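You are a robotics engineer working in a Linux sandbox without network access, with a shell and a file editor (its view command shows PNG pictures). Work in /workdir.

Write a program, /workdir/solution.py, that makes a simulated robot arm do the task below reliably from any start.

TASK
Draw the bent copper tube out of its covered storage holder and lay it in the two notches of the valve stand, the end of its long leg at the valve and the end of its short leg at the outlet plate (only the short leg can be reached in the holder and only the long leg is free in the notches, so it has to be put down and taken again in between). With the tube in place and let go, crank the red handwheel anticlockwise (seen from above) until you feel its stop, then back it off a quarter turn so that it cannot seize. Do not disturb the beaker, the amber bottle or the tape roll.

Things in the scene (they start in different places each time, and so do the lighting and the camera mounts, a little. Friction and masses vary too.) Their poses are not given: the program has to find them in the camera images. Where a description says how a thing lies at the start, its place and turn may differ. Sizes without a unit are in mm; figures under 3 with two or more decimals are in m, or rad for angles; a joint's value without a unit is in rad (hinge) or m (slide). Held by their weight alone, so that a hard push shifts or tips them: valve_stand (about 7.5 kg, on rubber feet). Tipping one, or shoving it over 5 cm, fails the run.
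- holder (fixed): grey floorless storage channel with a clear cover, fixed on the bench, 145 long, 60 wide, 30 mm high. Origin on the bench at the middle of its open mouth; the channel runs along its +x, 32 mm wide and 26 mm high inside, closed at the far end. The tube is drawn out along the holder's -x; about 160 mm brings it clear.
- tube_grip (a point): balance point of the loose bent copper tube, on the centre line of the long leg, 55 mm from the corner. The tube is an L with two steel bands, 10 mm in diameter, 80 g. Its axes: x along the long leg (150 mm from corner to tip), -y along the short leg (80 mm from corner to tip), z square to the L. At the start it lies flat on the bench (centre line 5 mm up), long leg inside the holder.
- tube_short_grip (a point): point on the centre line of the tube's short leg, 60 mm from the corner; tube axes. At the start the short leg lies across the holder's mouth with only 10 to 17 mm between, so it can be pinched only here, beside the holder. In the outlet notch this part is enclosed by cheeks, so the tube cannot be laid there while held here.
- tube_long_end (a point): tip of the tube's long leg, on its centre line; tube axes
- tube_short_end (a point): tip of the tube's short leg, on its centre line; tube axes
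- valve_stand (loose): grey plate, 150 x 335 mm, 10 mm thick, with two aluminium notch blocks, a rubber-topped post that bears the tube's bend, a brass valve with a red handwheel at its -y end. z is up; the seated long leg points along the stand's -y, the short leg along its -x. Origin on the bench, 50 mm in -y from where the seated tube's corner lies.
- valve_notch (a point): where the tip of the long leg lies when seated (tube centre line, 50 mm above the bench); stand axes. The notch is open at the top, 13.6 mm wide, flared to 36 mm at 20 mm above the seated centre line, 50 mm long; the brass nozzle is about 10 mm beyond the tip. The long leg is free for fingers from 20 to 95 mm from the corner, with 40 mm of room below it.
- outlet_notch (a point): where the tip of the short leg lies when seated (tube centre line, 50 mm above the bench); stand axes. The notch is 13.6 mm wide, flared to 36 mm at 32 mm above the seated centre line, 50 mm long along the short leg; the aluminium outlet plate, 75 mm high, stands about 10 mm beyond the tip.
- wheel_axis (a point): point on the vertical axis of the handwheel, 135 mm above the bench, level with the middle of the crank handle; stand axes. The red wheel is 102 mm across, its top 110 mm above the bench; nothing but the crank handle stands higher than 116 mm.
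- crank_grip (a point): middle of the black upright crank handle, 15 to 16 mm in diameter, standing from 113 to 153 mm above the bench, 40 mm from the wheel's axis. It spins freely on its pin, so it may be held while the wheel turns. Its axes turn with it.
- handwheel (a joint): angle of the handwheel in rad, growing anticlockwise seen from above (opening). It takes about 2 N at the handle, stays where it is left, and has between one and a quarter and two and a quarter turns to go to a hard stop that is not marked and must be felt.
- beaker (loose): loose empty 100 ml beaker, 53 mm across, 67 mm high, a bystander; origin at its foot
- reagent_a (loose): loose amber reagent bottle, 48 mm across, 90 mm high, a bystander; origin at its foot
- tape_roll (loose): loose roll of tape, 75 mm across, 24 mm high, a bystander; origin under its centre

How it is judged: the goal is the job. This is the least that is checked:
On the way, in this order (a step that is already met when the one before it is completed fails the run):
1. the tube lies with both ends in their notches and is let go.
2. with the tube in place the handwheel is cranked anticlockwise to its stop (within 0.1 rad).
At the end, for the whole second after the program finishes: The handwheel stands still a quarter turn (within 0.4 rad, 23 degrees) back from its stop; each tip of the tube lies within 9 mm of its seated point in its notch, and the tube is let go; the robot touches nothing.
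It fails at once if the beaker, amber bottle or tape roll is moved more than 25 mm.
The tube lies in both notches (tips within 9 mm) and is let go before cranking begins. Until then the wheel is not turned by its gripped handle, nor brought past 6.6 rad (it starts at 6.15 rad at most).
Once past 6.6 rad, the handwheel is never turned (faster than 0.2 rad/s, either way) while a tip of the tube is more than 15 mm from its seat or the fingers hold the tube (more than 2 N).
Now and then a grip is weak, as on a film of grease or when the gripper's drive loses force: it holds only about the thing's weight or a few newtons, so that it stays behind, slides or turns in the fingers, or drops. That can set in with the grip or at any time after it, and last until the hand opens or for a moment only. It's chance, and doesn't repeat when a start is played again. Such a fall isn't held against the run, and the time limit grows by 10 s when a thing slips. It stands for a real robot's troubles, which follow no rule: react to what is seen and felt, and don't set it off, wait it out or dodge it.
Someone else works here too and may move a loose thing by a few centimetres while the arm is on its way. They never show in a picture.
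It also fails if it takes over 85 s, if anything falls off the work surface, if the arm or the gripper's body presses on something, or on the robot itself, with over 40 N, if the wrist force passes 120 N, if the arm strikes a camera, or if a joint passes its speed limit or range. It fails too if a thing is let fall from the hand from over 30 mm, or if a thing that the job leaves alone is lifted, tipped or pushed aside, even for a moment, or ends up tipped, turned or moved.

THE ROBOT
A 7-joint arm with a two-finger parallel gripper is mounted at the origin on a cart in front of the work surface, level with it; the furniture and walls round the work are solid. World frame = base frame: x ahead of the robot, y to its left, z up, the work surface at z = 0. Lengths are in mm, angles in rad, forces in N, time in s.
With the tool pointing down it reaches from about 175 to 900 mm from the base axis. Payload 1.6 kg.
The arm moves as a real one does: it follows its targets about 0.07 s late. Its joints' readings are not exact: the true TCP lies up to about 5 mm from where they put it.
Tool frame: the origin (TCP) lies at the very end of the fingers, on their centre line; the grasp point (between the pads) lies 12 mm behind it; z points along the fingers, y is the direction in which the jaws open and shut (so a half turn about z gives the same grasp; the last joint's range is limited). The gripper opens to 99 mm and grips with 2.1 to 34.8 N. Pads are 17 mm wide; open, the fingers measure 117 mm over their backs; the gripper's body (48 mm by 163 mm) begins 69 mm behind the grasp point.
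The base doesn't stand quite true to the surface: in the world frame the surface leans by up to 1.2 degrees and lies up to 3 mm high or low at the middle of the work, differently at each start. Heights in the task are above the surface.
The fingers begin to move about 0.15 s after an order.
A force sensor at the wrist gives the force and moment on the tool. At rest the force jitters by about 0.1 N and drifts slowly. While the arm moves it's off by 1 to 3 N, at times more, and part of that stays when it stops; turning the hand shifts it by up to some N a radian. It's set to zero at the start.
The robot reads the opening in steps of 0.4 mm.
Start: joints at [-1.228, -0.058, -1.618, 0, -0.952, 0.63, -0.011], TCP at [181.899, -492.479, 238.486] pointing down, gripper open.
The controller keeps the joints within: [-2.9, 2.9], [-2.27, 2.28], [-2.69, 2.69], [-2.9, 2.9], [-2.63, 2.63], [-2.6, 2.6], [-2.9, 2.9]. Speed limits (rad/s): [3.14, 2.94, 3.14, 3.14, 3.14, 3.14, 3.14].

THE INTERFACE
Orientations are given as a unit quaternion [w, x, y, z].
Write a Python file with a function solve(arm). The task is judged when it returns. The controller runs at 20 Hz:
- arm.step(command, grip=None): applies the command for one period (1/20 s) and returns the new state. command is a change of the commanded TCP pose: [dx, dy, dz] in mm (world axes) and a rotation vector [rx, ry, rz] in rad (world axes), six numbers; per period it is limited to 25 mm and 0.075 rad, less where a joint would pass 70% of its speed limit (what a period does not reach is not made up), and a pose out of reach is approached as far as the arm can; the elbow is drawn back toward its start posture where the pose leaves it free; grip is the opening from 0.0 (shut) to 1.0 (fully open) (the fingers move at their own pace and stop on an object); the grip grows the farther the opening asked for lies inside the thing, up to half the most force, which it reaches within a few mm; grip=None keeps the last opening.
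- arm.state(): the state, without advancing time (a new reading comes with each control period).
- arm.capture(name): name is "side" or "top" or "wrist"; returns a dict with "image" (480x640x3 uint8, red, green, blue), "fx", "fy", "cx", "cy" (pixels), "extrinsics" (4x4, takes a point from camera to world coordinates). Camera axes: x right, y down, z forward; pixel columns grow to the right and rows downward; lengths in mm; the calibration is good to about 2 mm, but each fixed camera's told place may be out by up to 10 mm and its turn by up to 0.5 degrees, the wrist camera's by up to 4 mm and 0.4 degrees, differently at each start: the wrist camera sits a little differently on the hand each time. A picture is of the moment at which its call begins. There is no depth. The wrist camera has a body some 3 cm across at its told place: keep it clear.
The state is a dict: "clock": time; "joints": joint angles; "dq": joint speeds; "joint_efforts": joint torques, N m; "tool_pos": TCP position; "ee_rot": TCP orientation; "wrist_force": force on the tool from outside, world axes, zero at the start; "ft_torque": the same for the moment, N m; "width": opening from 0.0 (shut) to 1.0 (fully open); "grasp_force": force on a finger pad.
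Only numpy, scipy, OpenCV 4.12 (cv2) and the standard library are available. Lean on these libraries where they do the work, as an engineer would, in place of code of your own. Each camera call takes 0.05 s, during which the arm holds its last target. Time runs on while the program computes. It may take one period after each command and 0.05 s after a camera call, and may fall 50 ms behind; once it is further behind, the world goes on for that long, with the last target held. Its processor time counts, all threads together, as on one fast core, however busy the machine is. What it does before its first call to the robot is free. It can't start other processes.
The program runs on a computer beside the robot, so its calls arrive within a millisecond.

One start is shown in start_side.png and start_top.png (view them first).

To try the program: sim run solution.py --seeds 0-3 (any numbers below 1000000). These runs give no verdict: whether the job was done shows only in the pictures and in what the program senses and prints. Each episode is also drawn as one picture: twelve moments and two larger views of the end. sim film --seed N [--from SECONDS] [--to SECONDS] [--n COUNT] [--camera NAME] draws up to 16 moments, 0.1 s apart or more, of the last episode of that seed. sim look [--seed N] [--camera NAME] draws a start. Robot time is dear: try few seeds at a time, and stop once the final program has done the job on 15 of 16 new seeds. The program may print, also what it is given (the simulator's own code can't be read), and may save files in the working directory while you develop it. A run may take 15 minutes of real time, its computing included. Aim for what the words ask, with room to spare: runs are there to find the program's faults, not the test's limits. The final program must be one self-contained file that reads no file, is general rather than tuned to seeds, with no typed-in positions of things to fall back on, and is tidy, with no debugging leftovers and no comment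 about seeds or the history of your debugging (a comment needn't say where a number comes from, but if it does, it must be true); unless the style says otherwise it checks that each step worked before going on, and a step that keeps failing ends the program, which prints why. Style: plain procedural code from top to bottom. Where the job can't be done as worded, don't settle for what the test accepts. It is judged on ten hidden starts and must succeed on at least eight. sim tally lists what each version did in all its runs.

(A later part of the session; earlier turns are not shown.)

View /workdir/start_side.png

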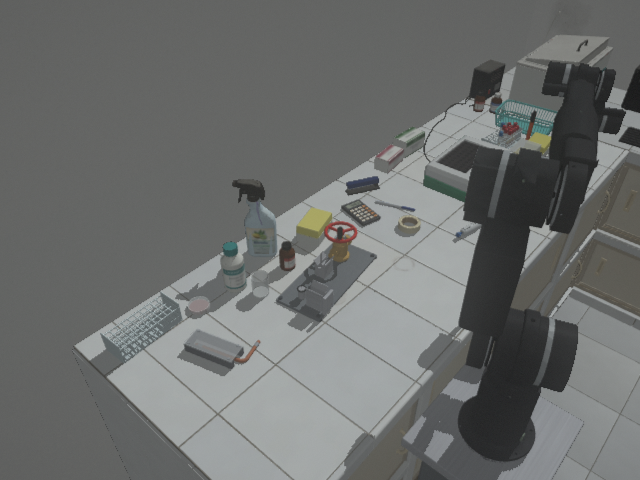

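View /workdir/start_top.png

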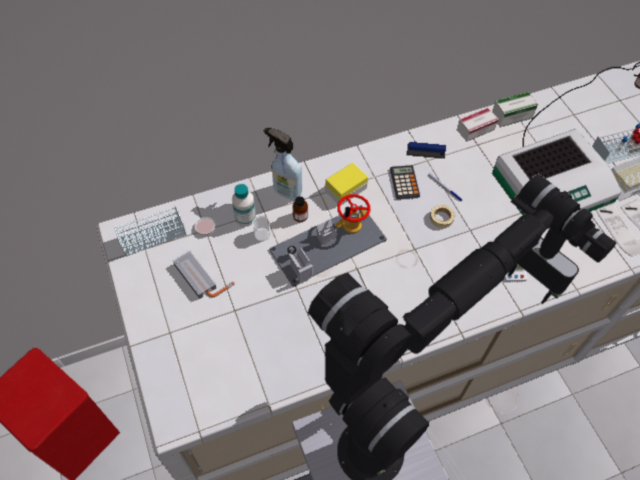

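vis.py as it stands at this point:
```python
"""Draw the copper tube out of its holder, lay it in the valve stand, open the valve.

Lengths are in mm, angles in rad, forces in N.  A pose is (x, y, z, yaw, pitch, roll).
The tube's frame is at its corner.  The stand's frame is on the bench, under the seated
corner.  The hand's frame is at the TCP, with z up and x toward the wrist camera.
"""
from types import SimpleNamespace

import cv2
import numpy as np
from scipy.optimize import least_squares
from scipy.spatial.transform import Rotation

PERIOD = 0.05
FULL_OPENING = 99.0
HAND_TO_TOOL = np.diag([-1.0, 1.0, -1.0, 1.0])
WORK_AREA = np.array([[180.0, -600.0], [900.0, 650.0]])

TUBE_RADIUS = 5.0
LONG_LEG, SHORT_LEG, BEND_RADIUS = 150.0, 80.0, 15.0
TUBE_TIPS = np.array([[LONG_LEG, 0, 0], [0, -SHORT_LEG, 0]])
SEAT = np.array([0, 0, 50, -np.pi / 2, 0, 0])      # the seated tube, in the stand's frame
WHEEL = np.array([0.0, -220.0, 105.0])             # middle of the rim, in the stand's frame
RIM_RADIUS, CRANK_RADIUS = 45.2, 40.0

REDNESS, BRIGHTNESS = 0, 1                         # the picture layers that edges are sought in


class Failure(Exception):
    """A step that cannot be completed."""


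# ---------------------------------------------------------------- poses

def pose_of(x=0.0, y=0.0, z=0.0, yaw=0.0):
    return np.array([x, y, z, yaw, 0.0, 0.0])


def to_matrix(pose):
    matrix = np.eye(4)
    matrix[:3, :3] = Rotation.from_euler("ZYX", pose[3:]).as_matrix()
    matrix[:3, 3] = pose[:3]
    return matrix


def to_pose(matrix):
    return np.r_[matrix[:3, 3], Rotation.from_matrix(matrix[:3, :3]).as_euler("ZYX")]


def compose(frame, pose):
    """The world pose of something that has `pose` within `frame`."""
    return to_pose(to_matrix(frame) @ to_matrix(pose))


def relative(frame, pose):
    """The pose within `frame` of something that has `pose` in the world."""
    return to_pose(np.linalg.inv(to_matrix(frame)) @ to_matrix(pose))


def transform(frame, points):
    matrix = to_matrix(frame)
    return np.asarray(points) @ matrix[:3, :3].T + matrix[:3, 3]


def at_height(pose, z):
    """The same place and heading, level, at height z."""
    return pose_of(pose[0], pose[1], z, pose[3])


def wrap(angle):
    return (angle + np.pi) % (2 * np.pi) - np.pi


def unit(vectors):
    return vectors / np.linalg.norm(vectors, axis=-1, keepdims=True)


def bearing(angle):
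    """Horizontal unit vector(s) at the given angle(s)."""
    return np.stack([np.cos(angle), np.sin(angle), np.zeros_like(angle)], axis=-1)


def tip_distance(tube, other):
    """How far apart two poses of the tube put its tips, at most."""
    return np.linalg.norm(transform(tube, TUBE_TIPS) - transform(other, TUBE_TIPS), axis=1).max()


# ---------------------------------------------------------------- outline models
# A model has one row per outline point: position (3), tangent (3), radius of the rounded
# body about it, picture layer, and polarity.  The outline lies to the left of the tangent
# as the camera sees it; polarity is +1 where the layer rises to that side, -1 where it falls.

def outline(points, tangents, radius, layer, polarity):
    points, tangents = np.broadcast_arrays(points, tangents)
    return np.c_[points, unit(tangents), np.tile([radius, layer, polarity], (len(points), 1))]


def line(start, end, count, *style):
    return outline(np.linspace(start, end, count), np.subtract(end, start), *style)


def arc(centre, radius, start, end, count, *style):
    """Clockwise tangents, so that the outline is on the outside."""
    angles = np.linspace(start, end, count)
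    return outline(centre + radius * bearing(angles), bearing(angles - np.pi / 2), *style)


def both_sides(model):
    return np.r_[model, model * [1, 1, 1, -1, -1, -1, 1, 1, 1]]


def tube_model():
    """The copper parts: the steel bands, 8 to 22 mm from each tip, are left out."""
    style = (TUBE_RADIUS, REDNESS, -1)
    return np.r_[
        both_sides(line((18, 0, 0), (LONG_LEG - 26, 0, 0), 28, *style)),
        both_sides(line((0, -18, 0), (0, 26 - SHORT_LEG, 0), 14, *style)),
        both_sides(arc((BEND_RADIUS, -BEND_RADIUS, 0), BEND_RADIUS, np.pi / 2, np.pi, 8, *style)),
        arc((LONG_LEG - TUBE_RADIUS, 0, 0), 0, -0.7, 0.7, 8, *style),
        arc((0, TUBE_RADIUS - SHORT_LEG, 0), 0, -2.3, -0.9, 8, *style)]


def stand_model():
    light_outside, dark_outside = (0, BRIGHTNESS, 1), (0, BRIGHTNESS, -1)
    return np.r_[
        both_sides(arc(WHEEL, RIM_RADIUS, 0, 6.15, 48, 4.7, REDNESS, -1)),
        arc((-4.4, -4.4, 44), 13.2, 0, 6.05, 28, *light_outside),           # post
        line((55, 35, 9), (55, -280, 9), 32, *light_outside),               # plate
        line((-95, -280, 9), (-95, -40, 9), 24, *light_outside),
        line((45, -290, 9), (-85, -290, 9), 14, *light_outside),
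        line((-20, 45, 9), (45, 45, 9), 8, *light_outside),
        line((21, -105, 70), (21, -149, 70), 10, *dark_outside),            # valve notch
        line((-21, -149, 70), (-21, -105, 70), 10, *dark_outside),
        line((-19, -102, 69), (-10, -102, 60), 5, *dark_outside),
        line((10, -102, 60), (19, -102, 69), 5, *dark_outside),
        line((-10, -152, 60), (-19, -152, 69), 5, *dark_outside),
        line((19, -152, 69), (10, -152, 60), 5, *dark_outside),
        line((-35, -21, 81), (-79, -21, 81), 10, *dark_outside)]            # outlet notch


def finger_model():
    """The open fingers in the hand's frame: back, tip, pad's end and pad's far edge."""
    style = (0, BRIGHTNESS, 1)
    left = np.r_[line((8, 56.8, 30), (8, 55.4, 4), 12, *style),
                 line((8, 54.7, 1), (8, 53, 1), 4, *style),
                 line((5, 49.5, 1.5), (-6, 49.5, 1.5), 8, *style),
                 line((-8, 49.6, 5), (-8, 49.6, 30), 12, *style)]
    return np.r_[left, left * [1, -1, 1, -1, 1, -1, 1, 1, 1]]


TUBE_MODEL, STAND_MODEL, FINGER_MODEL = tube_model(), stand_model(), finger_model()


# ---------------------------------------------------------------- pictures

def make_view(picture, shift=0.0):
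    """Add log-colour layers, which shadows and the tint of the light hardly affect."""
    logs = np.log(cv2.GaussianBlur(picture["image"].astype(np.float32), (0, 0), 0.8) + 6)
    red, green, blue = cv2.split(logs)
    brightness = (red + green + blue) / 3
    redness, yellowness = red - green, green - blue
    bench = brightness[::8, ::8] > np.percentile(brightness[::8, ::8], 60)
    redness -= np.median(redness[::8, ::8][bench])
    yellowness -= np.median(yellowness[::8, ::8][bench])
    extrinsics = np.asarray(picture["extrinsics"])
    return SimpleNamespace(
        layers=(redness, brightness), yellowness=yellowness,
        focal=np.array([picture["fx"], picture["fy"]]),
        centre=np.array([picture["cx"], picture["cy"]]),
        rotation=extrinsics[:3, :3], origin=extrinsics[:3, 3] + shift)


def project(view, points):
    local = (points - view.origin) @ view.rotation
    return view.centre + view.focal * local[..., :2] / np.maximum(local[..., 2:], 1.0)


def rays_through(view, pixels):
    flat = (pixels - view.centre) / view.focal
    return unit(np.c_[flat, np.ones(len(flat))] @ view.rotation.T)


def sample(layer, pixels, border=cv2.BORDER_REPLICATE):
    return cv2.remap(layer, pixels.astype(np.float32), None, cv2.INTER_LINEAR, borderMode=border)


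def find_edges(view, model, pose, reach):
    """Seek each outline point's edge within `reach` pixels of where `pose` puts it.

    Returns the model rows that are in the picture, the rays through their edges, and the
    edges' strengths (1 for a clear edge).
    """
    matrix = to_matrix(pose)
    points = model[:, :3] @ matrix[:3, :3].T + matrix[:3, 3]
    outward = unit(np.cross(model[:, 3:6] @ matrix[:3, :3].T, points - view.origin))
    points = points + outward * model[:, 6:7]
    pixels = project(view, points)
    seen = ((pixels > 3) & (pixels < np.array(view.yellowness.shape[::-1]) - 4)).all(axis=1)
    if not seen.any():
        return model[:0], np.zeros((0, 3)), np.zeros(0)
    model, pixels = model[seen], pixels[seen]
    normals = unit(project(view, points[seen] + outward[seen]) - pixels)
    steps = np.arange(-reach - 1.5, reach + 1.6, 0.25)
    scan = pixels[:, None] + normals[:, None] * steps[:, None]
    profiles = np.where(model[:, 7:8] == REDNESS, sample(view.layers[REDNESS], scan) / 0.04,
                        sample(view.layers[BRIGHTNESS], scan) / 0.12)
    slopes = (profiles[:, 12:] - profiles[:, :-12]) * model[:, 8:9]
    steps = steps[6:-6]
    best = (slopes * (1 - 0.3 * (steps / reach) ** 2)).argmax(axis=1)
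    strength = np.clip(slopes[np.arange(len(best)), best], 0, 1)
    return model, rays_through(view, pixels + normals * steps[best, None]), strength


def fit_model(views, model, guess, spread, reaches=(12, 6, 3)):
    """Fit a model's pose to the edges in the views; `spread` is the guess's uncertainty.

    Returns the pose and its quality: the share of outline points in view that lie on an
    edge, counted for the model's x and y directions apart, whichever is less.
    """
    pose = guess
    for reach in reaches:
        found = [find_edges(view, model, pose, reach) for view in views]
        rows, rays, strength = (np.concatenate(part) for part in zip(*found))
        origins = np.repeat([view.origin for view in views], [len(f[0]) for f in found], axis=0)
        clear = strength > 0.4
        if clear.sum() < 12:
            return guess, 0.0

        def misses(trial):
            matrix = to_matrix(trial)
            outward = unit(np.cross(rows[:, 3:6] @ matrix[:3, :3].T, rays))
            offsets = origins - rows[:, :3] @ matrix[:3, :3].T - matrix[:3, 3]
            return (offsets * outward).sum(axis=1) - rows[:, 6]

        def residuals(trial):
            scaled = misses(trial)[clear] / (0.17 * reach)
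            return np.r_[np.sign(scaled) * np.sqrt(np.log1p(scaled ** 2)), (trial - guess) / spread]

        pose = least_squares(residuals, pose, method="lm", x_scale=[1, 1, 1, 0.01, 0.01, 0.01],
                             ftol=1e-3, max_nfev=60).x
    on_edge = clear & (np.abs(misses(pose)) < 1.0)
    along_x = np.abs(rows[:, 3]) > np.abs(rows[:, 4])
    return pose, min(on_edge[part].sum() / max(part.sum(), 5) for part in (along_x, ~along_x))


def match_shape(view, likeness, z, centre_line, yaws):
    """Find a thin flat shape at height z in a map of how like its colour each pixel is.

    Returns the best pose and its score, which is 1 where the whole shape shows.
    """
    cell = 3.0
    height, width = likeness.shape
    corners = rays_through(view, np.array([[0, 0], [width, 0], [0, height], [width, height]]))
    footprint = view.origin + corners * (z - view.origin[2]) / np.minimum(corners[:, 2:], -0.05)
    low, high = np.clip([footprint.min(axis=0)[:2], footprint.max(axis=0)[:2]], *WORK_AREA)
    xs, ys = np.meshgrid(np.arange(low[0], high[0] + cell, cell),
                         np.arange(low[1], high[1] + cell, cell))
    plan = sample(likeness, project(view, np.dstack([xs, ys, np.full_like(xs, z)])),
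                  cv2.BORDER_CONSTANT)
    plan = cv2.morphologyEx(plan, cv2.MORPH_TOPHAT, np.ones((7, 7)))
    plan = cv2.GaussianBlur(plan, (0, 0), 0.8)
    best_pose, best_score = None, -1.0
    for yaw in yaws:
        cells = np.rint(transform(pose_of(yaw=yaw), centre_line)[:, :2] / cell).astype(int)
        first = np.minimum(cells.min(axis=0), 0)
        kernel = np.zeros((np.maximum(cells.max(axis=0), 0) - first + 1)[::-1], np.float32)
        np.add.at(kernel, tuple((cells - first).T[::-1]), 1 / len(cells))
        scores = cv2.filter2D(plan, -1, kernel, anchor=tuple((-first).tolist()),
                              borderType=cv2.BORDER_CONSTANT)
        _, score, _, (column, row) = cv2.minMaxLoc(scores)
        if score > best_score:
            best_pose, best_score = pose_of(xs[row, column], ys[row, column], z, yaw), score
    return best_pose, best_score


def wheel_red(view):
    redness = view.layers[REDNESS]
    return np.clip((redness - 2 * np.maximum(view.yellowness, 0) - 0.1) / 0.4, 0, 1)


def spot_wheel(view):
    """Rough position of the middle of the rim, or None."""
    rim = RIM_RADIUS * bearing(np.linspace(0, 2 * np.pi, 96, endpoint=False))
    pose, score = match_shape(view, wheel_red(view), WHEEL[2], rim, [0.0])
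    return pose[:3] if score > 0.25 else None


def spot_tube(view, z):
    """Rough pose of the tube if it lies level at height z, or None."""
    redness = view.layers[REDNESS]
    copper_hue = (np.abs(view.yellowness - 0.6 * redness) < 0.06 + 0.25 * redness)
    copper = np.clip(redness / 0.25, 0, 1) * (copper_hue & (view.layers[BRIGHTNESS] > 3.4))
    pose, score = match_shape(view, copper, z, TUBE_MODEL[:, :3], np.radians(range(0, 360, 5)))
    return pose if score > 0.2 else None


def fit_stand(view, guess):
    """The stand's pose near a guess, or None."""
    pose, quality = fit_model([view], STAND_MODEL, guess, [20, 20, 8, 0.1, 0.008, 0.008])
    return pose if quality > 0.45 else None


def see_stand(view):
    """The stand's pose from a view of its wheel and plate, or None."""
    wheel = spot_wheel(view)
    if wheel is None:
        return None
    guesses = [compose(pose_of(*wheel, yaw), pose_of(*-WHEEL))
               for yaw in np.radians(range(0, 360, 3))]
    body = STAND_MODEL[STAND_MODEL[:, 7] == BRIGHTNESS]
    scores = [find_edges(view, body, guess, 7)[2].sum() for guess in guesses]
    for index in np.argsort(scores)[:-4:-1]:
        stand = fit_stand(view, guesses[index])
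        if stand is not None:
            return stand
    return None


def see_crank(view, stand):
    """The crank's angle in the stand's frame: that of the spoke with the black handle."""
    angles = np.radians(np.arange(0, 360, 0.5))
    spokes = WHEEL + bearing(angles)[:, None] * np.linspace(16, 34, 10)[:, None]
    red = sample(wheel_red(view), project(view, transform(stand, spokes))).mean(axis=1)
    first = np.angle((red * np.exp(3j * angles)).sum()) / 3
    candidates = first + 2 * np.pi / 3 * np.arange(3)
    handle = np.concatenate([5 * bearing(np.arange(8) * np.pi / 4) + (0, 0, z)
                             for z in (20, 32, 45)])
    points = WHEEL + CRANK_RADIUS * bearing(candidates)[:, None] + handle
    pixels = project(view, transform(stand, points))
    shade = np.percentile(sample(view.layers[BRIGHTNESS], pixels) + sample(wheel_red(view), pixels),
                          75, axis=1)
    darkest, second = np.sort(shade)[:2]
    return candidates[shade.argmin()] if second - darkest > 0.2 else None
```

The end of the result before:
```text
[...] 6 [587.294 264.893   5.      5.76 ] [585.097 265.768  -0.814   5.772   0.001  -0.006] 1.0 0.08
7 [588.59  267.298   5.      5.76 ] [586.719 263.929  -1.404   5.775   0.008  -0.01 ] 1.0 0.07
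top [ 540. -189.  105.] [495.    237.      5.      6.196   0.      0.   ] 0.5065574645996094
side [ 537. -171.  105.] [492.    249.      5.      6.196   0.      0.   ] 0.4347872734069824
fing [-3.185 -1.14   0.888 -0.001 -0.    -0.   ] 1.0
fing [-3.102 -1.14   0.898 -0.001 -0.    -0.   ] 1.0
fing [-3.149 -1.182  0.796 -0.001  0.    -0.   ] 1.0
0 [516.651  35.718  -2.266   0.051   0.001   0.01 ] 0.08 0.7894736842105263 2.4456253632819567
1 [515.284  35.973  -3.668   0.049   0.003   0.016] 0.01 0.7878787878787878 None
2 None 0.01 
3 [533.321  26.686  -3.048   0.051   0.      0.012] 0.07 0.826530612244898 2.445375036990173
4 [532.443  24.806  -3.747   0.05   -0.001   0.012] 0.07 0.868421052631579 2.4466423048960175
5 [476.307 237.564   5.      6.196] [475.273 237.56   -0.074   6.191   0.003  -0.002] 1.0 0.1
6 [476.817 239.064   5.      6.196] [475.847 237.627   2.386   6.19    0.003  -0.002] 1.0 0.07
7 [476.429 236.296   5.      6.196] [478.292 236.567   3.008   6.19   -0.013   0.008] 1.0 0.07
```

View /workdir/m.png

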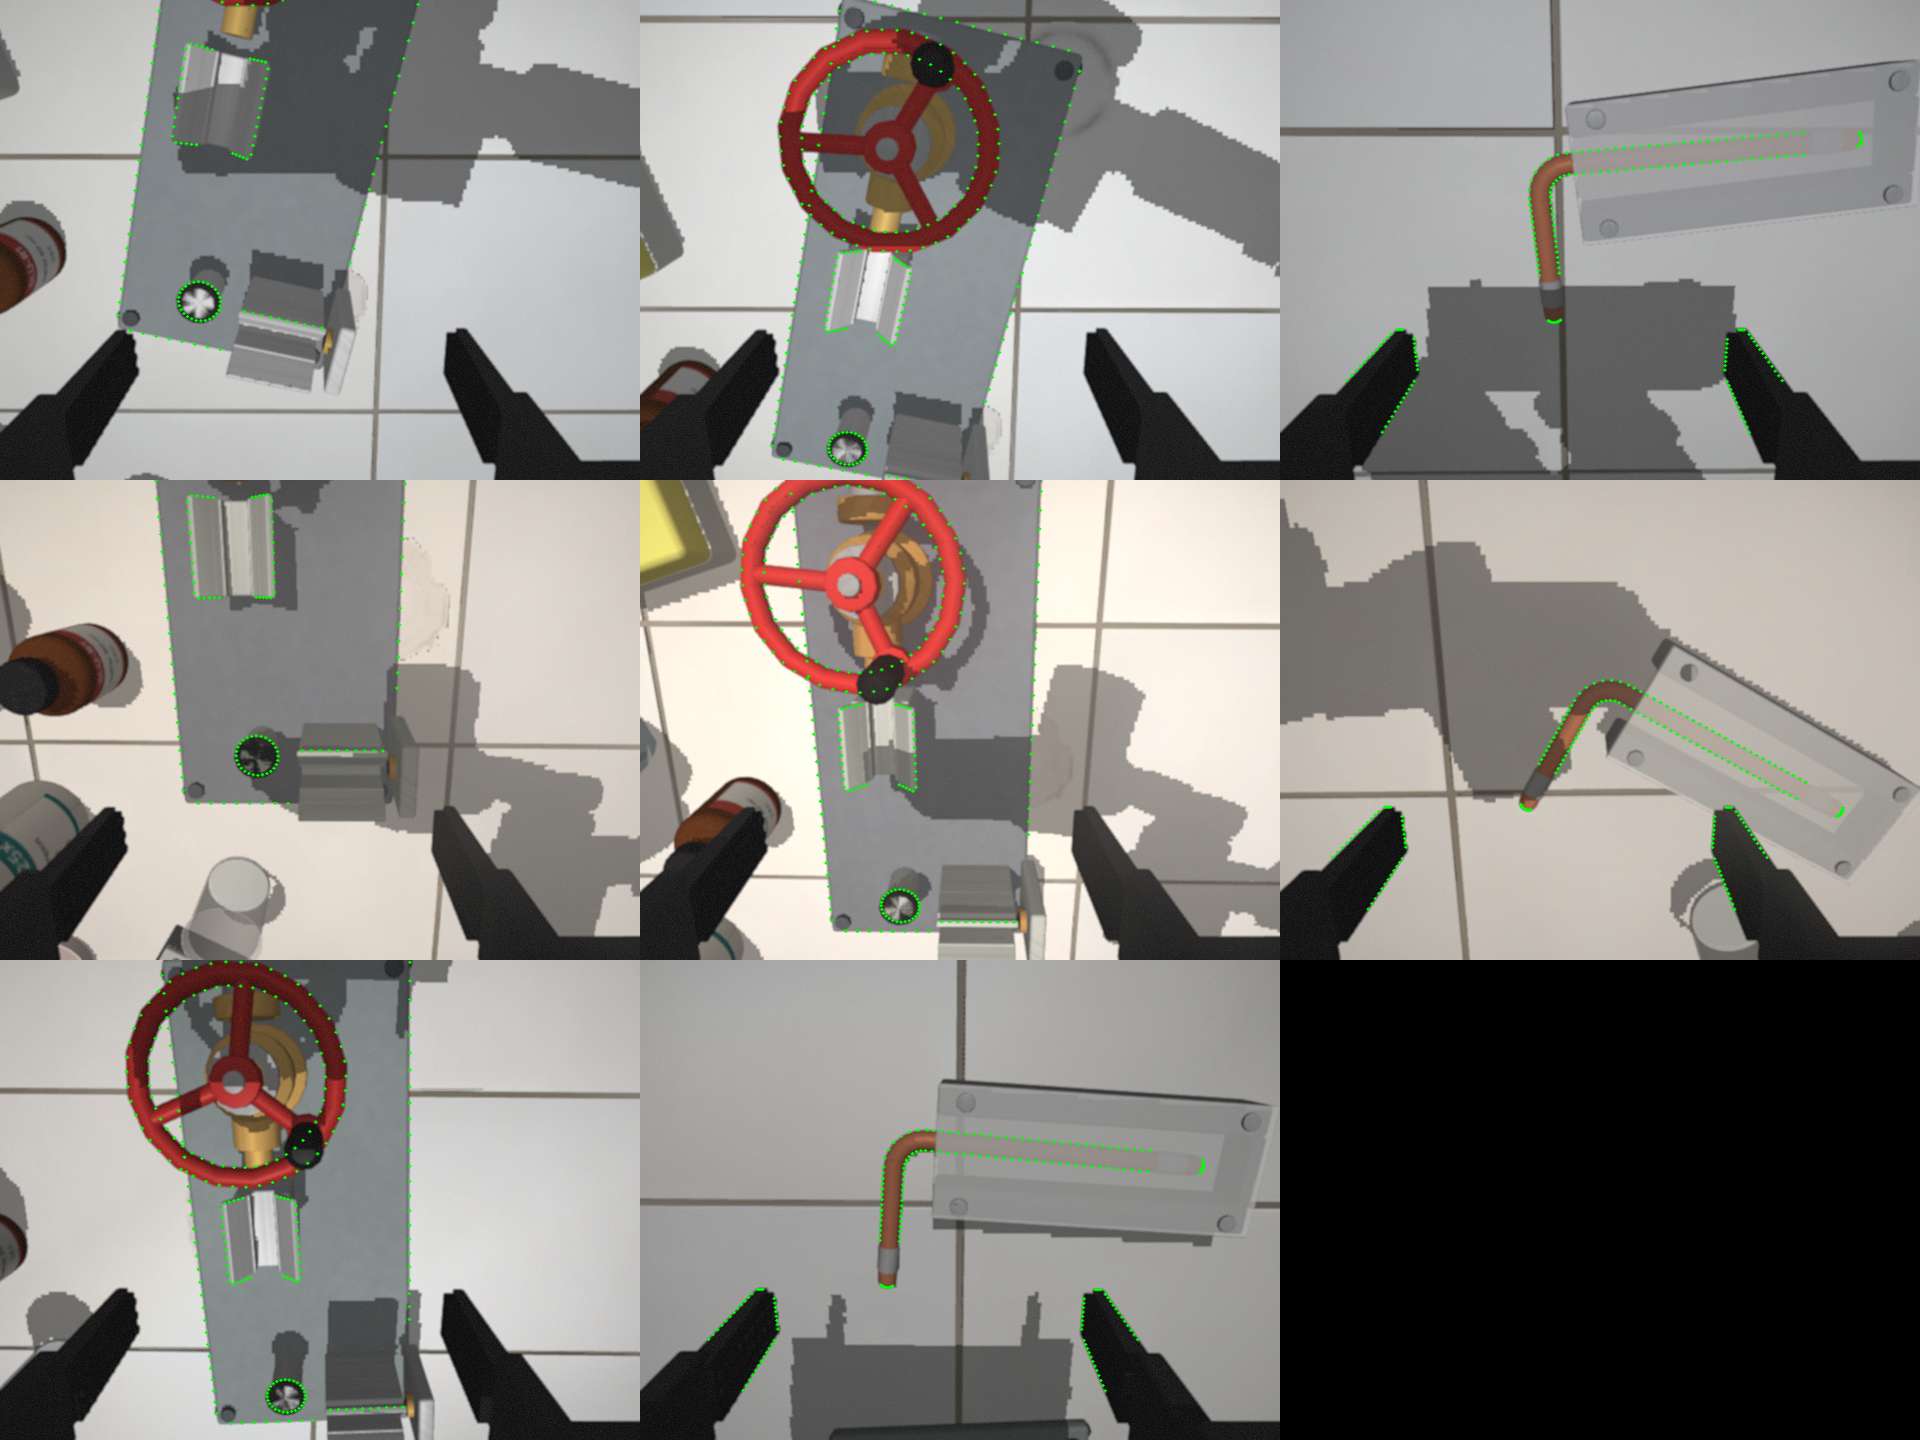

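```bash
cd /workdir; cat > ctl.py <<'E'


# ---------------------------------------------------------------- moving the arm
# `robot` holds the arm, its latest state, the commanded hand pose and the camera's offset.

def hand_pose(state):
    tool = np.eye(4)
    tool[:3, :3] = Rotation.from_quat(state["ee_rot"], scalar_first=True).as_matrix()
    tool[:3, 3] = state["tool_pos"]
    return to_pose(tool @ HAND_TO_TOOL)


def opening(robot):
    return robot.state["width"] * FULL_OPENING


def force(robot):
    return np.array(robot.state["wrist_force"])


def step(robot, pose, grip=None):
    turn = Rotation.from_euler("ZYX", pose[3:]) * Rotation.from_euler("ZYX", robot.target[3:]).inv()
    robot.state = robot.arm.step(np.r_[pose[:3] - robot.target[:3], turn.as_rotvec()], grip)
    robot.target = pose.copy()


def pause(robot, seconds, grip=None):
    for _ in range(round(seconds / PERIOD)):
        step(robot, robot.target, grip)


def set_opening(robot, width):
    """Open or shut the fingers and wait until they stand still."""
    pause(robot, 0.3, width / FULL_OPENING)
    for _ in range(20):
        before = opening(robot)
        pause(robot, PERIOD)
        if abs(opening(robot) - before) < 0.5:
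            break


def holds_tube(robot):
    return abs(opening(robot) - 2 * TUBE_RADIUS) < 3


def move(robot, goal, speed=400.0, max_force=20.0, carrying=False):
    """Move in a straight line.  False if stopped by a contact or by losing the tube."""
    start, goal = robot.target, goal.copy()
    azimuth = np.arctan2(goal[1], goal[0])
    goal[3] = azimuth + np.clip(wrap(goal[3] - azimuth), -WRIST_RANGE, WRIST_RANGE)
    distance, turn = np.linalg.norm(goal[:3] - start[:3]), np.linalg.norm(goal[3:] - start[3:])
    duration = max(distance / speed, turn / TURN_SPEED)
    ramp = int(np.clip(max(np.sqrt(distance / 1000), np.sqrt(turn / 5)), 0, speed / 1000) / PERIOD)
    rates = np.convolve(np.ones(int(duration / PERIOD) + 1), np.ones(ramp + 1))
    resting = force(robot)
    for share in np.r_[np.cumsum(rates) / rates.sum(), 1, 1]:
        step(robot, start + share * (goal - start))
        if np.linalg.norm(force(robot) - resting) > max_force:
            step(robot, np.r_[robot.state["tool_pos"], robot.target[3:]])
            return False
        if carrying and not holds_tube(robot):
            return False
    return True


def travel(robot, goal, speed=400.0):
    """A move through free space, which must succeed."""
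    if not move(robot, goal, speed):
        raise Failure("the arm met an obstacle")
    if np.linalg.norm(robot.state["tool_pos"] - goal[:3]) > 15:
        raise Failure("the arm cannot reach its target")


def rise(robot, z):
    """Go straight up, to height z at least."""
    if robot.target[2] < z:
        travel(robot, robot.target + pose_of(z=z - robot.target[2]))


def touch_down(robot, depth, max_force):
    """Creep down by `depth` at most; on contact, ease off and return True."""
    pause(robot, 0.1)
    resting = force(robot)
    for _ in range(int(depth / CREEP)):
        step(robot, robot.target - pose_of(z=CREEP))
        if force(robot)[2] - resting[2] > max_force:
            step(robot, robot.target + pose_of(z=robot.state["tool_pos"][2] + 0.7 - robot.target[2]))
            return True
    return False


def look(robot):
    pause(robot, 0.1)
    shift = to_matrix(hand_pose(robot.state))[:3, :3] @ robot.camera_offset
    return make_view(robot.arm.capture("wrist"), shift)


def calibrate_camera(robot):
    """Correct the wrist camera's told place by where it sees the open fingers."""
    for _ in range(3):
        view, hand = look(robot), hand_pose(robot.state)
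        seen, quality = fit_model([view], FINGER_MODEL, hand, [4, 4, 4, 0.005, 0.001, 0.001],
                                  reaches=(18, 8, 3))
        if quality > 0.6:
            robot.camera_offset = -relative(hand, seen)[:3]
            return
        travel(robot, robot.target + pose_of(x=30))
    raise Failure("the wrist camera does not show the fingers")


# ---------------------------------------------------------------- finding things

def spot_from_afar(robot, name, spot):
    for camera in ("top", "side"):
        place = spot(make_view(robot.arm.capture(camera)))
        if place is not None:
            return place
    raise Failure(f"the fixed cameras do not show the {name}")


def survey_stand(robot):
    """Find the stand from scratch, from high above its wheel."""
    for _ in range(3):
        wheel = spot_from_afar(robot, "handwheel", spot_wheel)
        heading = robot.target[3]
        rise(robot, SAFE_HEIGHT)
        travel(robot, compose(pose_of(wheel[0], wheel[1], 290, heading), pose_of(x=-45)))
        stand = see_stand(look(robot))
        if stand is not None:
            return stand
    raise Failure("the wrist camera does not show the valve stand")


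def over_stand(stand, x, y, z):
    """A level hand pose above the stand, the camera toward the valve."""
    pose = compose(stand, pose_of(x, y, z, SEAT[3]))
    return at_height(pose, pose[2])


def see_tube(view, guess, spread):
    """The tube's pose, where it was expected or elsewhere at that height; or None."""
    tube, quality = fit_model([view], TUBE_MODEL, guess, spread)
    if quality < 0.8:
        elsewhere = spot_tube(view, guess[2])
        if elsewhere is not None:
            other, other_quality = fit_model([view], TUBE_MODEL, elsewhere, spread)
            if other_quality > quality:
                tube, quality = other, other_quality
    return tube if quality > 0.5 else None


def search_tube(robot, near):
    """Find a tube that may lie anyhow, on the bench or on the stand, from two viewpoints."""
    set_opening(robot, FULL_OPENING)
    rise(robot, SAFE_HEIGHT)
    for _ in range(2):
        middle = transform(near, (LONG_GRIP, -20, 0))
        above = pose_of(middle[0], middle[1], SAFE_HEIGHT + 30, robot.target[3])
        views = []
        for side in (-45, 45):
            travel(robot, compose(above, pose_of(10, side)))
            views.append(look(robot))
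        guesses = [spot_tube(view, z) for view, z in zip(views * 2, (5, 25, 45, 65))]
        fits = [fit_model(views, TUBE_MODEL, guess, [30, 30, 30, 0.3, 0.3, 0.3], (25, 14, 7, 3))
                for guess in guesses if guess is not None]
        tube, quality = max(fits, key=lambda fit: fit[1], default=(None, 0))
        if quality > 0.4:
            return tube
        near = spot_from_afar(robot, "tube", lambda view: spot_tube(view, TUBE_RADIUS))
    raise Failure("the tube is lost")


# ---------------------------------------------------------------- handling the tube

def inspect_tube(robot, guess, viewpoint):
    """Look at a tube that lies on the bench, from `viewpoint` in its own frame."""
    pause(robot, PERIOD, TUBE_OPENING / FULL_OPENING)
    rise(robot, guess[2] + 40)
    travel(robot, compose(at_height(guess, guess[2]), viewpoint))
    tube = see_tube(look(robot), guess, [20, 20, 6, 0.2, 0.008, 0.008])
    return tube if tube is not None else search_tube(robot, guess)


def grasp_tube(robot, tube, grip):
    """Pinch the tube at `grip`.  Returns its latest pose and whether it is held."""
    pause(robot, PERIOD, TUBE_OPENING / FULL_OPENING)
    hover = compose(tube, grip + pose_of(z=45))
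    if robot.target[2] > hover[2] + 100:
        travel(robot, at_height(hover, robot.target[2]))
    for _ in range(3):
        if not move(robot, compose(tube, grip + pose_of(z=45)), max_force=10):
            return tube, False
        seen = see_tube(look(robot), tube, [20, 20, 1, 0.2, 0.004, 0.004])
        if seen is None:
            return tube, False
        tube, shift = seen, tip_distance(seen, tube)
        if shift < 8:
            break
    else:
        return tube, False
    if not move(robot, compose(tube, grip + pose_of(z=3)), speed=100, max_force=6):
        return tube, False
    touch_down(robot, 12, 3.0)
    set_opening(robot, 0)
    return tube, holds_tube(robot)


def release_tube(robot):
    set_opening(robot, TUBE_OPENING)


def in_holder(tube, mouth):
    x, y, _ = relative(mouth, compose(tube, pose_of(LONG_LEG)))[:3]
    return -12 < x < LONG_LEG + 20 and abs(y) < 35


def draw_out(robot, tube, mouth):
    """Slide the tube out along its long leg and let go.  Returns its pose as then seen."""
    tube, held = grasp_tube(robot, tube, pose_of(y=-SHORT_GRIP, yaw=np.pi / 2))
    if held:
        grasp = robot.target
        length = relative(mouth, tube)[0] + LONG_LEG + 30
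        pull = transform(tube, (-length, 0, 0)) - tube[:3]
        move(robot, grasp + pose_of(pull[0], pull[1], 3), speed=130, max_force=12, carrying=True)
        tube = tube + pose_of(*(robot.target - grasp)[:2])
    release_tube(robot)
    return inspect_tube(robot, tube, BENCH_VIEW)


def tube_in_hand(robot, view):
    """The tube's pose in the hand's frame if it lies square in the pads, or else None."""
    hand = hand_pose(robot.state)
    expected = pose_of(-LONG_GRIP, 0, 4)
    long_leg = TUBE_MODEL[TUBE_MODEL[:, 0] > LONG_GRIP + 15]
    tube, quality = fit_model([view], long_leg, compose(hand, expected),
                              [10, 3, 3, 0.05, 0.1, 0.001], reaches=(30, 10, 3))
    held = relative(hand, tube)
    square = abs(held[4]) < 0.09 and abs(held[0] - expected[0]) < 10
    return pose_of(held[0], 0, expected[2]) if quality > 0.5 and square else None


def carry_to_seat(robot, stand):
    """Bring the held tube just above its seat, checking stand and grip on the way.

    Returns the stand's latest pose, and the hand pose that seats the tube (None if the
    tube has slipped).
    """
    for _ in range(3):
        lifted = robot.target + pose_of(z=max(CARRY_HEIGHT - robot.target[2], 0))
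        if not (move(robot, lifted, speed=250, carrying=True)
                and move(robot, over_stand(stand, -100, -135, SAFE_HEIGHT), 300, carrying=True)):
            return stand, None
        view = look(robot)
        seen = fit_stand(view, stand)
        stand = seen if seen is not None else see_stand(view)
        if stand is None:
            stand = survey_stand(robot)
        if not (move(robot, over_stand(stand, -20, -LONG_GRIP, 165), 250, carrying=True)
                and move(robot, over_stand(stand, 0, -LONG_GRIP, 105), 200, 8, carrying=True)):
            return stand, None
        view = look(robot)
        held, seen = tube_in_hand(robot, view), fit_stand(view, stand)
        if held is None:
            return stand, None
        if seen is not None and tip_distance(compose(seen, SEAT), compose(stand, SEAT)) < 6:
            return seen, compose(compose(seen, SEAT), -held)
    raise Failure("the valve stand is not seen in the same place twice")


def put_back(robot, place):
    """Lay a tube that has turned in the fingers on the bench again and let go."""
    rise(robot, CARRY_HEIGHT)
    above = compose(place, pose_of(LONG_GRIP))
    for goal, speed in ((at_height(above, robot.target[2]), 250), (at_height(above, place[2] + 60), 200),
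                        (at_height(above, place[2] + 2), 50)):
        if not move(robot, goal, speed, max_force=8, carrying=True):
            break
    release_tube(robot)


def lay_in(robot, tube, stand, spare_place):
    """Take the tube by its balance point and lay it in the notches.

    Returns where the tube should now be, the stand's pose, and whether it was let go seated.
    """
    tube, held = grasp_tube(robot, tube, pose_of(LONG_GRIP))
    if not held:
        return tube, stand, False
    stand, seating = carry_to_seat(robot, stand)
    if seating is not None:
        lowered = (move(robot, seating + pose_of(z=45), 100, 6, carrying=True)
                   and move(robot, seating + pose_of(z=6), 60, 6, carrying=True))
        if lowered and touch_down(robot, 14, 3.0):
            release_tube(robot)
            return compose(stand, SEAT), stand, True
    if holds_tube(robot):
        put_back(robot, spare_place)
    return compose(robot.target, pose_of(-LONG_GRIP)), stand, False


def is_seated(tube, stand):
    return tip_distance(tube, compose(stand, SEAT)) < 6


def check_seat(robot, stand):
    """Look at the stand with the hand empty.  Returns its pose and whether the tube is seated."""
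    rise(robot, stand[2] + 110)
    pause(robot, PERIOD, 1.0)
    travel(robot, over_stand(stand, -15, -90, SAFE_HEIGHT))
    view = look(robot)
    seen = fit_stand(view, stand)
    if seen is None:
        seen = survey_stand(robot)
        travel(robot, over_stand(seen, -15, -90, SAFE_HEIGHT))
        view = look(robot)
    tube, quality = fit_model([view], TUBE_MODEL, compose(seen, SEAT), [10, 10, 3, 0.1, 0.03, 0.03])
    return seen, quality > 0.4 and is_seated(tube, seen)


def install_tube(robot, tube, stand):
    """Get the tube from its holder into the notches.  Returns the stand's latest pose."""
    tube = inspect_tube(robot, tube, HOLDER_VIEW)
    mouth = compose(tube, pose_of(MOUTH_GAP))
    spare_place = at_height(compose(mouth, pose_of(-LONG_LEG - 30)), tube[2])
    for _ in range(7):
        if in_holder(tube, mouth):
            tube = draw_out(robot, tube, mouth)
            continue
        tube, stand, placed = lay_in(robot, tube, stand, spare_place)
        if not placed:
            tube = search_tube(robot, tube)
        if placed or tip_distance(tube, compose(stand, SEAT)) < 15:
            stand, seated = check_seat(robot, stand)
            if seated:
                return stand
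            if placed:
                tube = search_tube(robot, tube)
    raise Failure("the tube could not be drawn out and seated")


# ---------------------------------------------------------------- turning the wheel

def inspect_wheel(robot, stand):
    """Look down on the wheel.  Returns the stand's pose and the crank's angle in it."""
    set_opening(robot, CRANK_OPENING)
    rise(robot, stand[2] + 175)
    for side in (0, -25, 25):
        travel(robot, over_stand(stand, side, WHEEL[1] + 45, 190))
        view = look(robot)
        seen = fit_stand(view, stand)
        seen = seen if seen is not None else see_stand(view)
        if seen is None:
            stand = survey_stand(robot)
        elif np.linalg.norm(seen[:2] - stand[:2]) > 10:
            stand = seen
        else:
            angle = see_crank(view, seen)
            if angle is not None:
                return seen, angle
    raise Failure("the crank handle is not seen")


def crank_place(stand, angle, z):
    x, y, _ = WHEEL + CRANK_RADIUS * bearing(angle)
    return over_stand(stand, x, y, z)


def holds_crank(robot):
    return 13 < opening(robot) < 19


def grasp_crank(robot, stand, angle):
    """Take hold of the handle.  Returns the wrist force from before the grip, or None."""
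    travel(robot, crank_place(stand, angle, 170))
    if not move(robot, crank_place(stand, angle, CRANK_HOLD_HEIGHT), speed=100, max_force=6):
        return None
    pause(robot, 0.2)
    unloaded = force(robot)
    set_opening(robot, 0)
    return unloaded if holds_crank(robot) else None


def turn_crank(robot, stand, angle, goal, free_until, unloaded):
    """Lead the handle round from `angle` toward `goal`, giving way across its path.

    The pace is brisk up to `free_until` and cautious after it.  Returns the angle reached
    and why the turning ended: "goal", "stop" or "slip".
    """
    sense = np.sign(goal - angle)
    axes = to_matrix(stand)[:3, :3]
    give = robot.target - crank_place(stand, angle, CRANK_HOLD_HEIGHT)
    give[3:] = 0
    speed = 0.0
    while sense * (goal - angle) > 1e-6:
        outward, ahead = axes @ bearing(angle), axes @ bearing(angle + sense * np.pi / 2)
        load = force(robot) - unloaded
        if not holds_crank(robot):
            return angle, "slip"
        if -load @ ahead > STOP_FORCE:
            return angle, "stop"
        across = outward * (load @ outward) + axes[:, 2] * load[2]
        give[:3] += np.clip(COMPLIANCE * across, -0.5, 0.5)
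        room = max(sense * (free_until - angle), 0) * CRANK_RADIUS
        speed = min(speed + 8, BRISK_CRANKING, CAUTIOUS_CRANKING + 4 * room)
        angle += sense * min(speed * PERIOD / CRANK_RADIUS, abs(goal - angle))
        step(robot, np.r_[(crank_place(stand, angle, CRANK_HOLD_HEIGHT) + give)[:3], robot.target[3:]])
    pause(robot, 0.2)
    return angle, "goal"


def open_valve(robot, stand):
    """Crank to the stop and back off a quarter turn.  Returns the stand's latest pose."""
    stand, angle = inspect_wheel(robot, stand)
    first, stop = angle, None
    for _ in range(6):
        unloaded = grasp_crank(robot, stand, angle)
        if unloaded is not None and stop is None:
            angle, reason = turn_crank(robot, stand, angle, first + MOST_TRAVEL + 0.6,
                                       first + LEAST_TRAVEL - 0.15, unloaded)
            if reason == "goal":
                raise Failure("no stop was felt within the wheel's travel")
            if reason == "stop":
                stop = angle - 0.05
        if unloaded is not None and stop is not None:
            back = stop - np.pi / 2
            angle, _ = turn_crank(robot, stand, angle, back, back, unloaded)
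        stand, seen = inspect_wheel(robot, stand)
        angle += wrap(seen - angle)
        if stop is not None and abs(stop - np.pi / 2 - angle) < 0.15:
            return stand
    raise Failure("the crank handle keeps slipping from the fingers")


# ---------------------------------------------------------------- the job

def solve(arm):
    state = arm.state()
    robot = SimpleNamespace(arm=arm, state=state, target=hand_pose(state), camera_offset=np.zeros(3))
    try:
        tube = spot_from_afar(robot, "tube", lambda view: spot_tube(view, TUBE_RADIUS))
        calibrate_camera(robot)
        stand = survey_stand(robot)
        stand = install_tube(robot, tube, stand)
        stand = open_valve(robot, stand)
        if not check_seat(robot, stand)[1]:
            raise Failure("the tube has left its seat")
        print("Done: the tube is seated and the valve is open, a quarter turn off its stop.")
    except Failure as failure:
        print(f"Stopped: {failure}.")
E
python3 - <<'E'
s=open('/workdir/vis.py').read()
s=s.replace('''REDNESS, BRIGHTNESS = 0, 1 ''','''LONG_GRIP, SHORT_GRIP = 55.0, 60.0                 # where the legs are pinched, from the corner
MOUTH_GAP = 20.0                                   # from the stored tube's corner to the holder
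LEAST_TRAVEL, MOST_TRAVEL = 2.5 * np.pi, 4.5 * np.pi

WRIST_RANGE, TURN_SPEED = 2.75, 1.35
SAFE_HEIGHT, CARRY_HEIGHT = 200.0, 130.0           # above the crank; above the notch blocks
CRANK_HOLD_HEIGHT = 125.0
TUBE_OPENING, CRANK_OPENING = 36.0, 50.0
HOLDER_VIEW = np.array([50, -60, 110, np.pi / 2, 0, 0])    # hand poses in the tube's frame
BENCH_VIEW = np.array([55, -15, 110, 0, 0, 0])
CREEP = 0.7                                        # per period, when feeling for a support
BRISK_CRANKING, CAUTIOUS_CRANKING = 70.0, 25.0     # mm/s at the handle
STOP_FORCE = 9.0
COMPLIANCE = 0.02                                  # mm per period and N

REDNESS, BRIGHTNESS = 0, 1 ''')
open('/workdir/vis.py','w').write(s)
E
cat vis.py ctl.py > solution.py
cat > dbgtail.py <<'E'


import pickle as _pk, os as _os
_solve=solve
def solve(arm):
    np.set_printoptions(precision=2,suppress=True,linewidth=200)
    S=[];C=[];L=[];G=globals()
    class A:
        def state(s): return arm.state()
        def step(s,c,g=None):
            r=arm.step(c,g);S.append((r,np.array(c),g));return r
        def capture(s,n):
            st=arm.state();c=arm.capture(n);C.append(dict(c,name=n,s=st));return c
    def fmt(r):
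        if isinstance(r,tuple): return ' '.join(map(fmt,r))
        return str(round(float(r),3)) if isinstance(r,float) else str(r)
    def w(n):
        f=G[n]
        def g(*a,**k):
            r=f(*a,**k)
            if n=='move' and r: return r
            x=''
            if n in('touch_down','move'): x=f"at {a[0].state['tool_pos']} F {a[0].state['wrist_force']} w {opening(a[0]):.1f}"
            if n=='calibrate_camera': x=a[0].camera_offset
            if n=='fit_model': x=f'n={len(a[1])} pic{len(C)-1}'
            L.append(f"{arm.state()['clock']:.2f} {n} {fmt(r)} {x}");return r
        G[n]=g
    for n in 'calibrate_camera fit_model touch_down move grasp_tube tube_in_hand check_seat see_crank turn_crank search_tube put_back grasp_crank'.split(): w(n)
    try: _solve(A())
    finally:
        t=f"{int(C[0]['extrinsics'][0,3]*100)%100000}"
        print('tag',t,'T',arm.state()['clock']);open(f'd/r{t}.txt','w').write('\n'.join(L)+'\n')
        _pk.dump((S,C),open(f'd/r{t}.pkl','wb'))
E
cat > go.sh <<'E'
cat solution.py dbgtail.py > dbg.py; sim run dbg.py --seeds $1 | tee last.txt
if [ -n "$2" ]; then for t in $(grep -o 'tag [0-9]*' last.txt|cut -d' ' -f2); do echo == $t; cat d/r$t.txt; done; fi
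E
bash go.sh 0 v
```

```text
seed 0: ran (39.02 s, 0.42 s of it while the program computed)
  peaks (forces smoothed over 0.04 s; joint_speed as a share of its limit): {'wrist_N': 14.1, 'joint_speed': 0.42}
  printed:
    Done: the tube is seated and the valve is open, a quarter turn off its stop.
    tag 66576 T 37.7167
seed 0 drawn, picture: /workdir/pics/film_5_0.png
1 run
== 66576
0.50 fit_model [ 179.48 -490.8   241.05   -1.21    0.      0.  ] 1.0 n=72 pic1
0.50 calibrate_camera None [ 2.28  1.72 -2.78]
2.40 fit_model [636.87 -89.73  -0.64  -0.23  -0.     0.02] 0.816 n=252 pic3
5.25 fit_model [509.75 380.15   4.9    0.08   0.    -0.  ] 0.273 n=116 pic4
5.32 fit_model [497.84 379.23   7.69   0.08  -0.     0.  ] 1.0 n=116 pic4
6.12 fit_model [498.76 378.67   7.27   0.08  -0.     0.  ] 1.0 n=116 pic5
7.37 touch_down True at [504.21 318.99   5.5 ] F [-2.61 -3.95 10.2 ] w 36.0
7.72 grasp_tube [498.76 378.67   7.27   0.08  -0.     0.  ] True 
11.87 fit_model [335.24 367.67   7.56   0.08  -0.     0.  ] 0.932 n=116 pic6
12.62 fit_model [335.62 366.84   8.38   0.08  -0.     0.  ] 0.886 n=116 pic7
13.92 touch_down True at [390.72 371.57   6.25] F [-4.16 -3.32 11.73] w 36.0
14.27 grasp_tube [335.62 366.84   8.38   0.08  -0.     0.  ] True 
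17.62 fit_model [636.24 -91.19  -0.87  -0.23   0.01   0.01] 0.761 n=252 pic8
19.27 fit_model [635.33 -94.09 106.1   -1.79   0.05  -0.  ] 1.0 n=36 pic9
19.27 tube_in_hand [-53.83   0.     4.     0.     0.     0.  ] 
19.27 fit_model [635.5  -91.39  -1.85  -0.23   0.     0.02] 0.712 n=252 pic9
21.02 touch_down True at [ 623.71 -144.77   45.99] F [-1.1   1.59 13.18] w 9.3
22.82 fit_model [636.72 -90.47  -2.72  -0.23   0.     0.02] 0.724 n=252 pic10
22.82 fit_model [637.13 -90.51  47.91  -1.8    0.04  -0.01] 0.818 n=116 pic10
22.82 check_seat [636.72 -90.47  -2.72  -0.23   0.     0.02] True 
24.12 fit_model [637.02 -90.93  -1.66  -0.23   0.     0.01] 0.865 n=252 pic11
24.12 see_crank 4.36 
26.02 grasp_crank [ 0.97 -0.4   0.13] 
33.92 turn_crank 14.085 stop 
35.32 turn_crank 12.464 goal 
36.92 fit_model [637.11 -91.    -1.6   -0.23  -0.     0.01] 0.876 n=252 pic12
36.92 see_crank -0.138 
37.72 fit_model [636.7  -90.93  -2.72  -0.23   0.     0.01] 0.763 n=252 pic13
37.72 fit_model [637.23 -90.59  47.38  -1.8    0.04  -0.03] 0.818 n=116 pic13
37.72 check_seat [636.7  -90.93  -2.72  -0.23   0.     0.01] True
```

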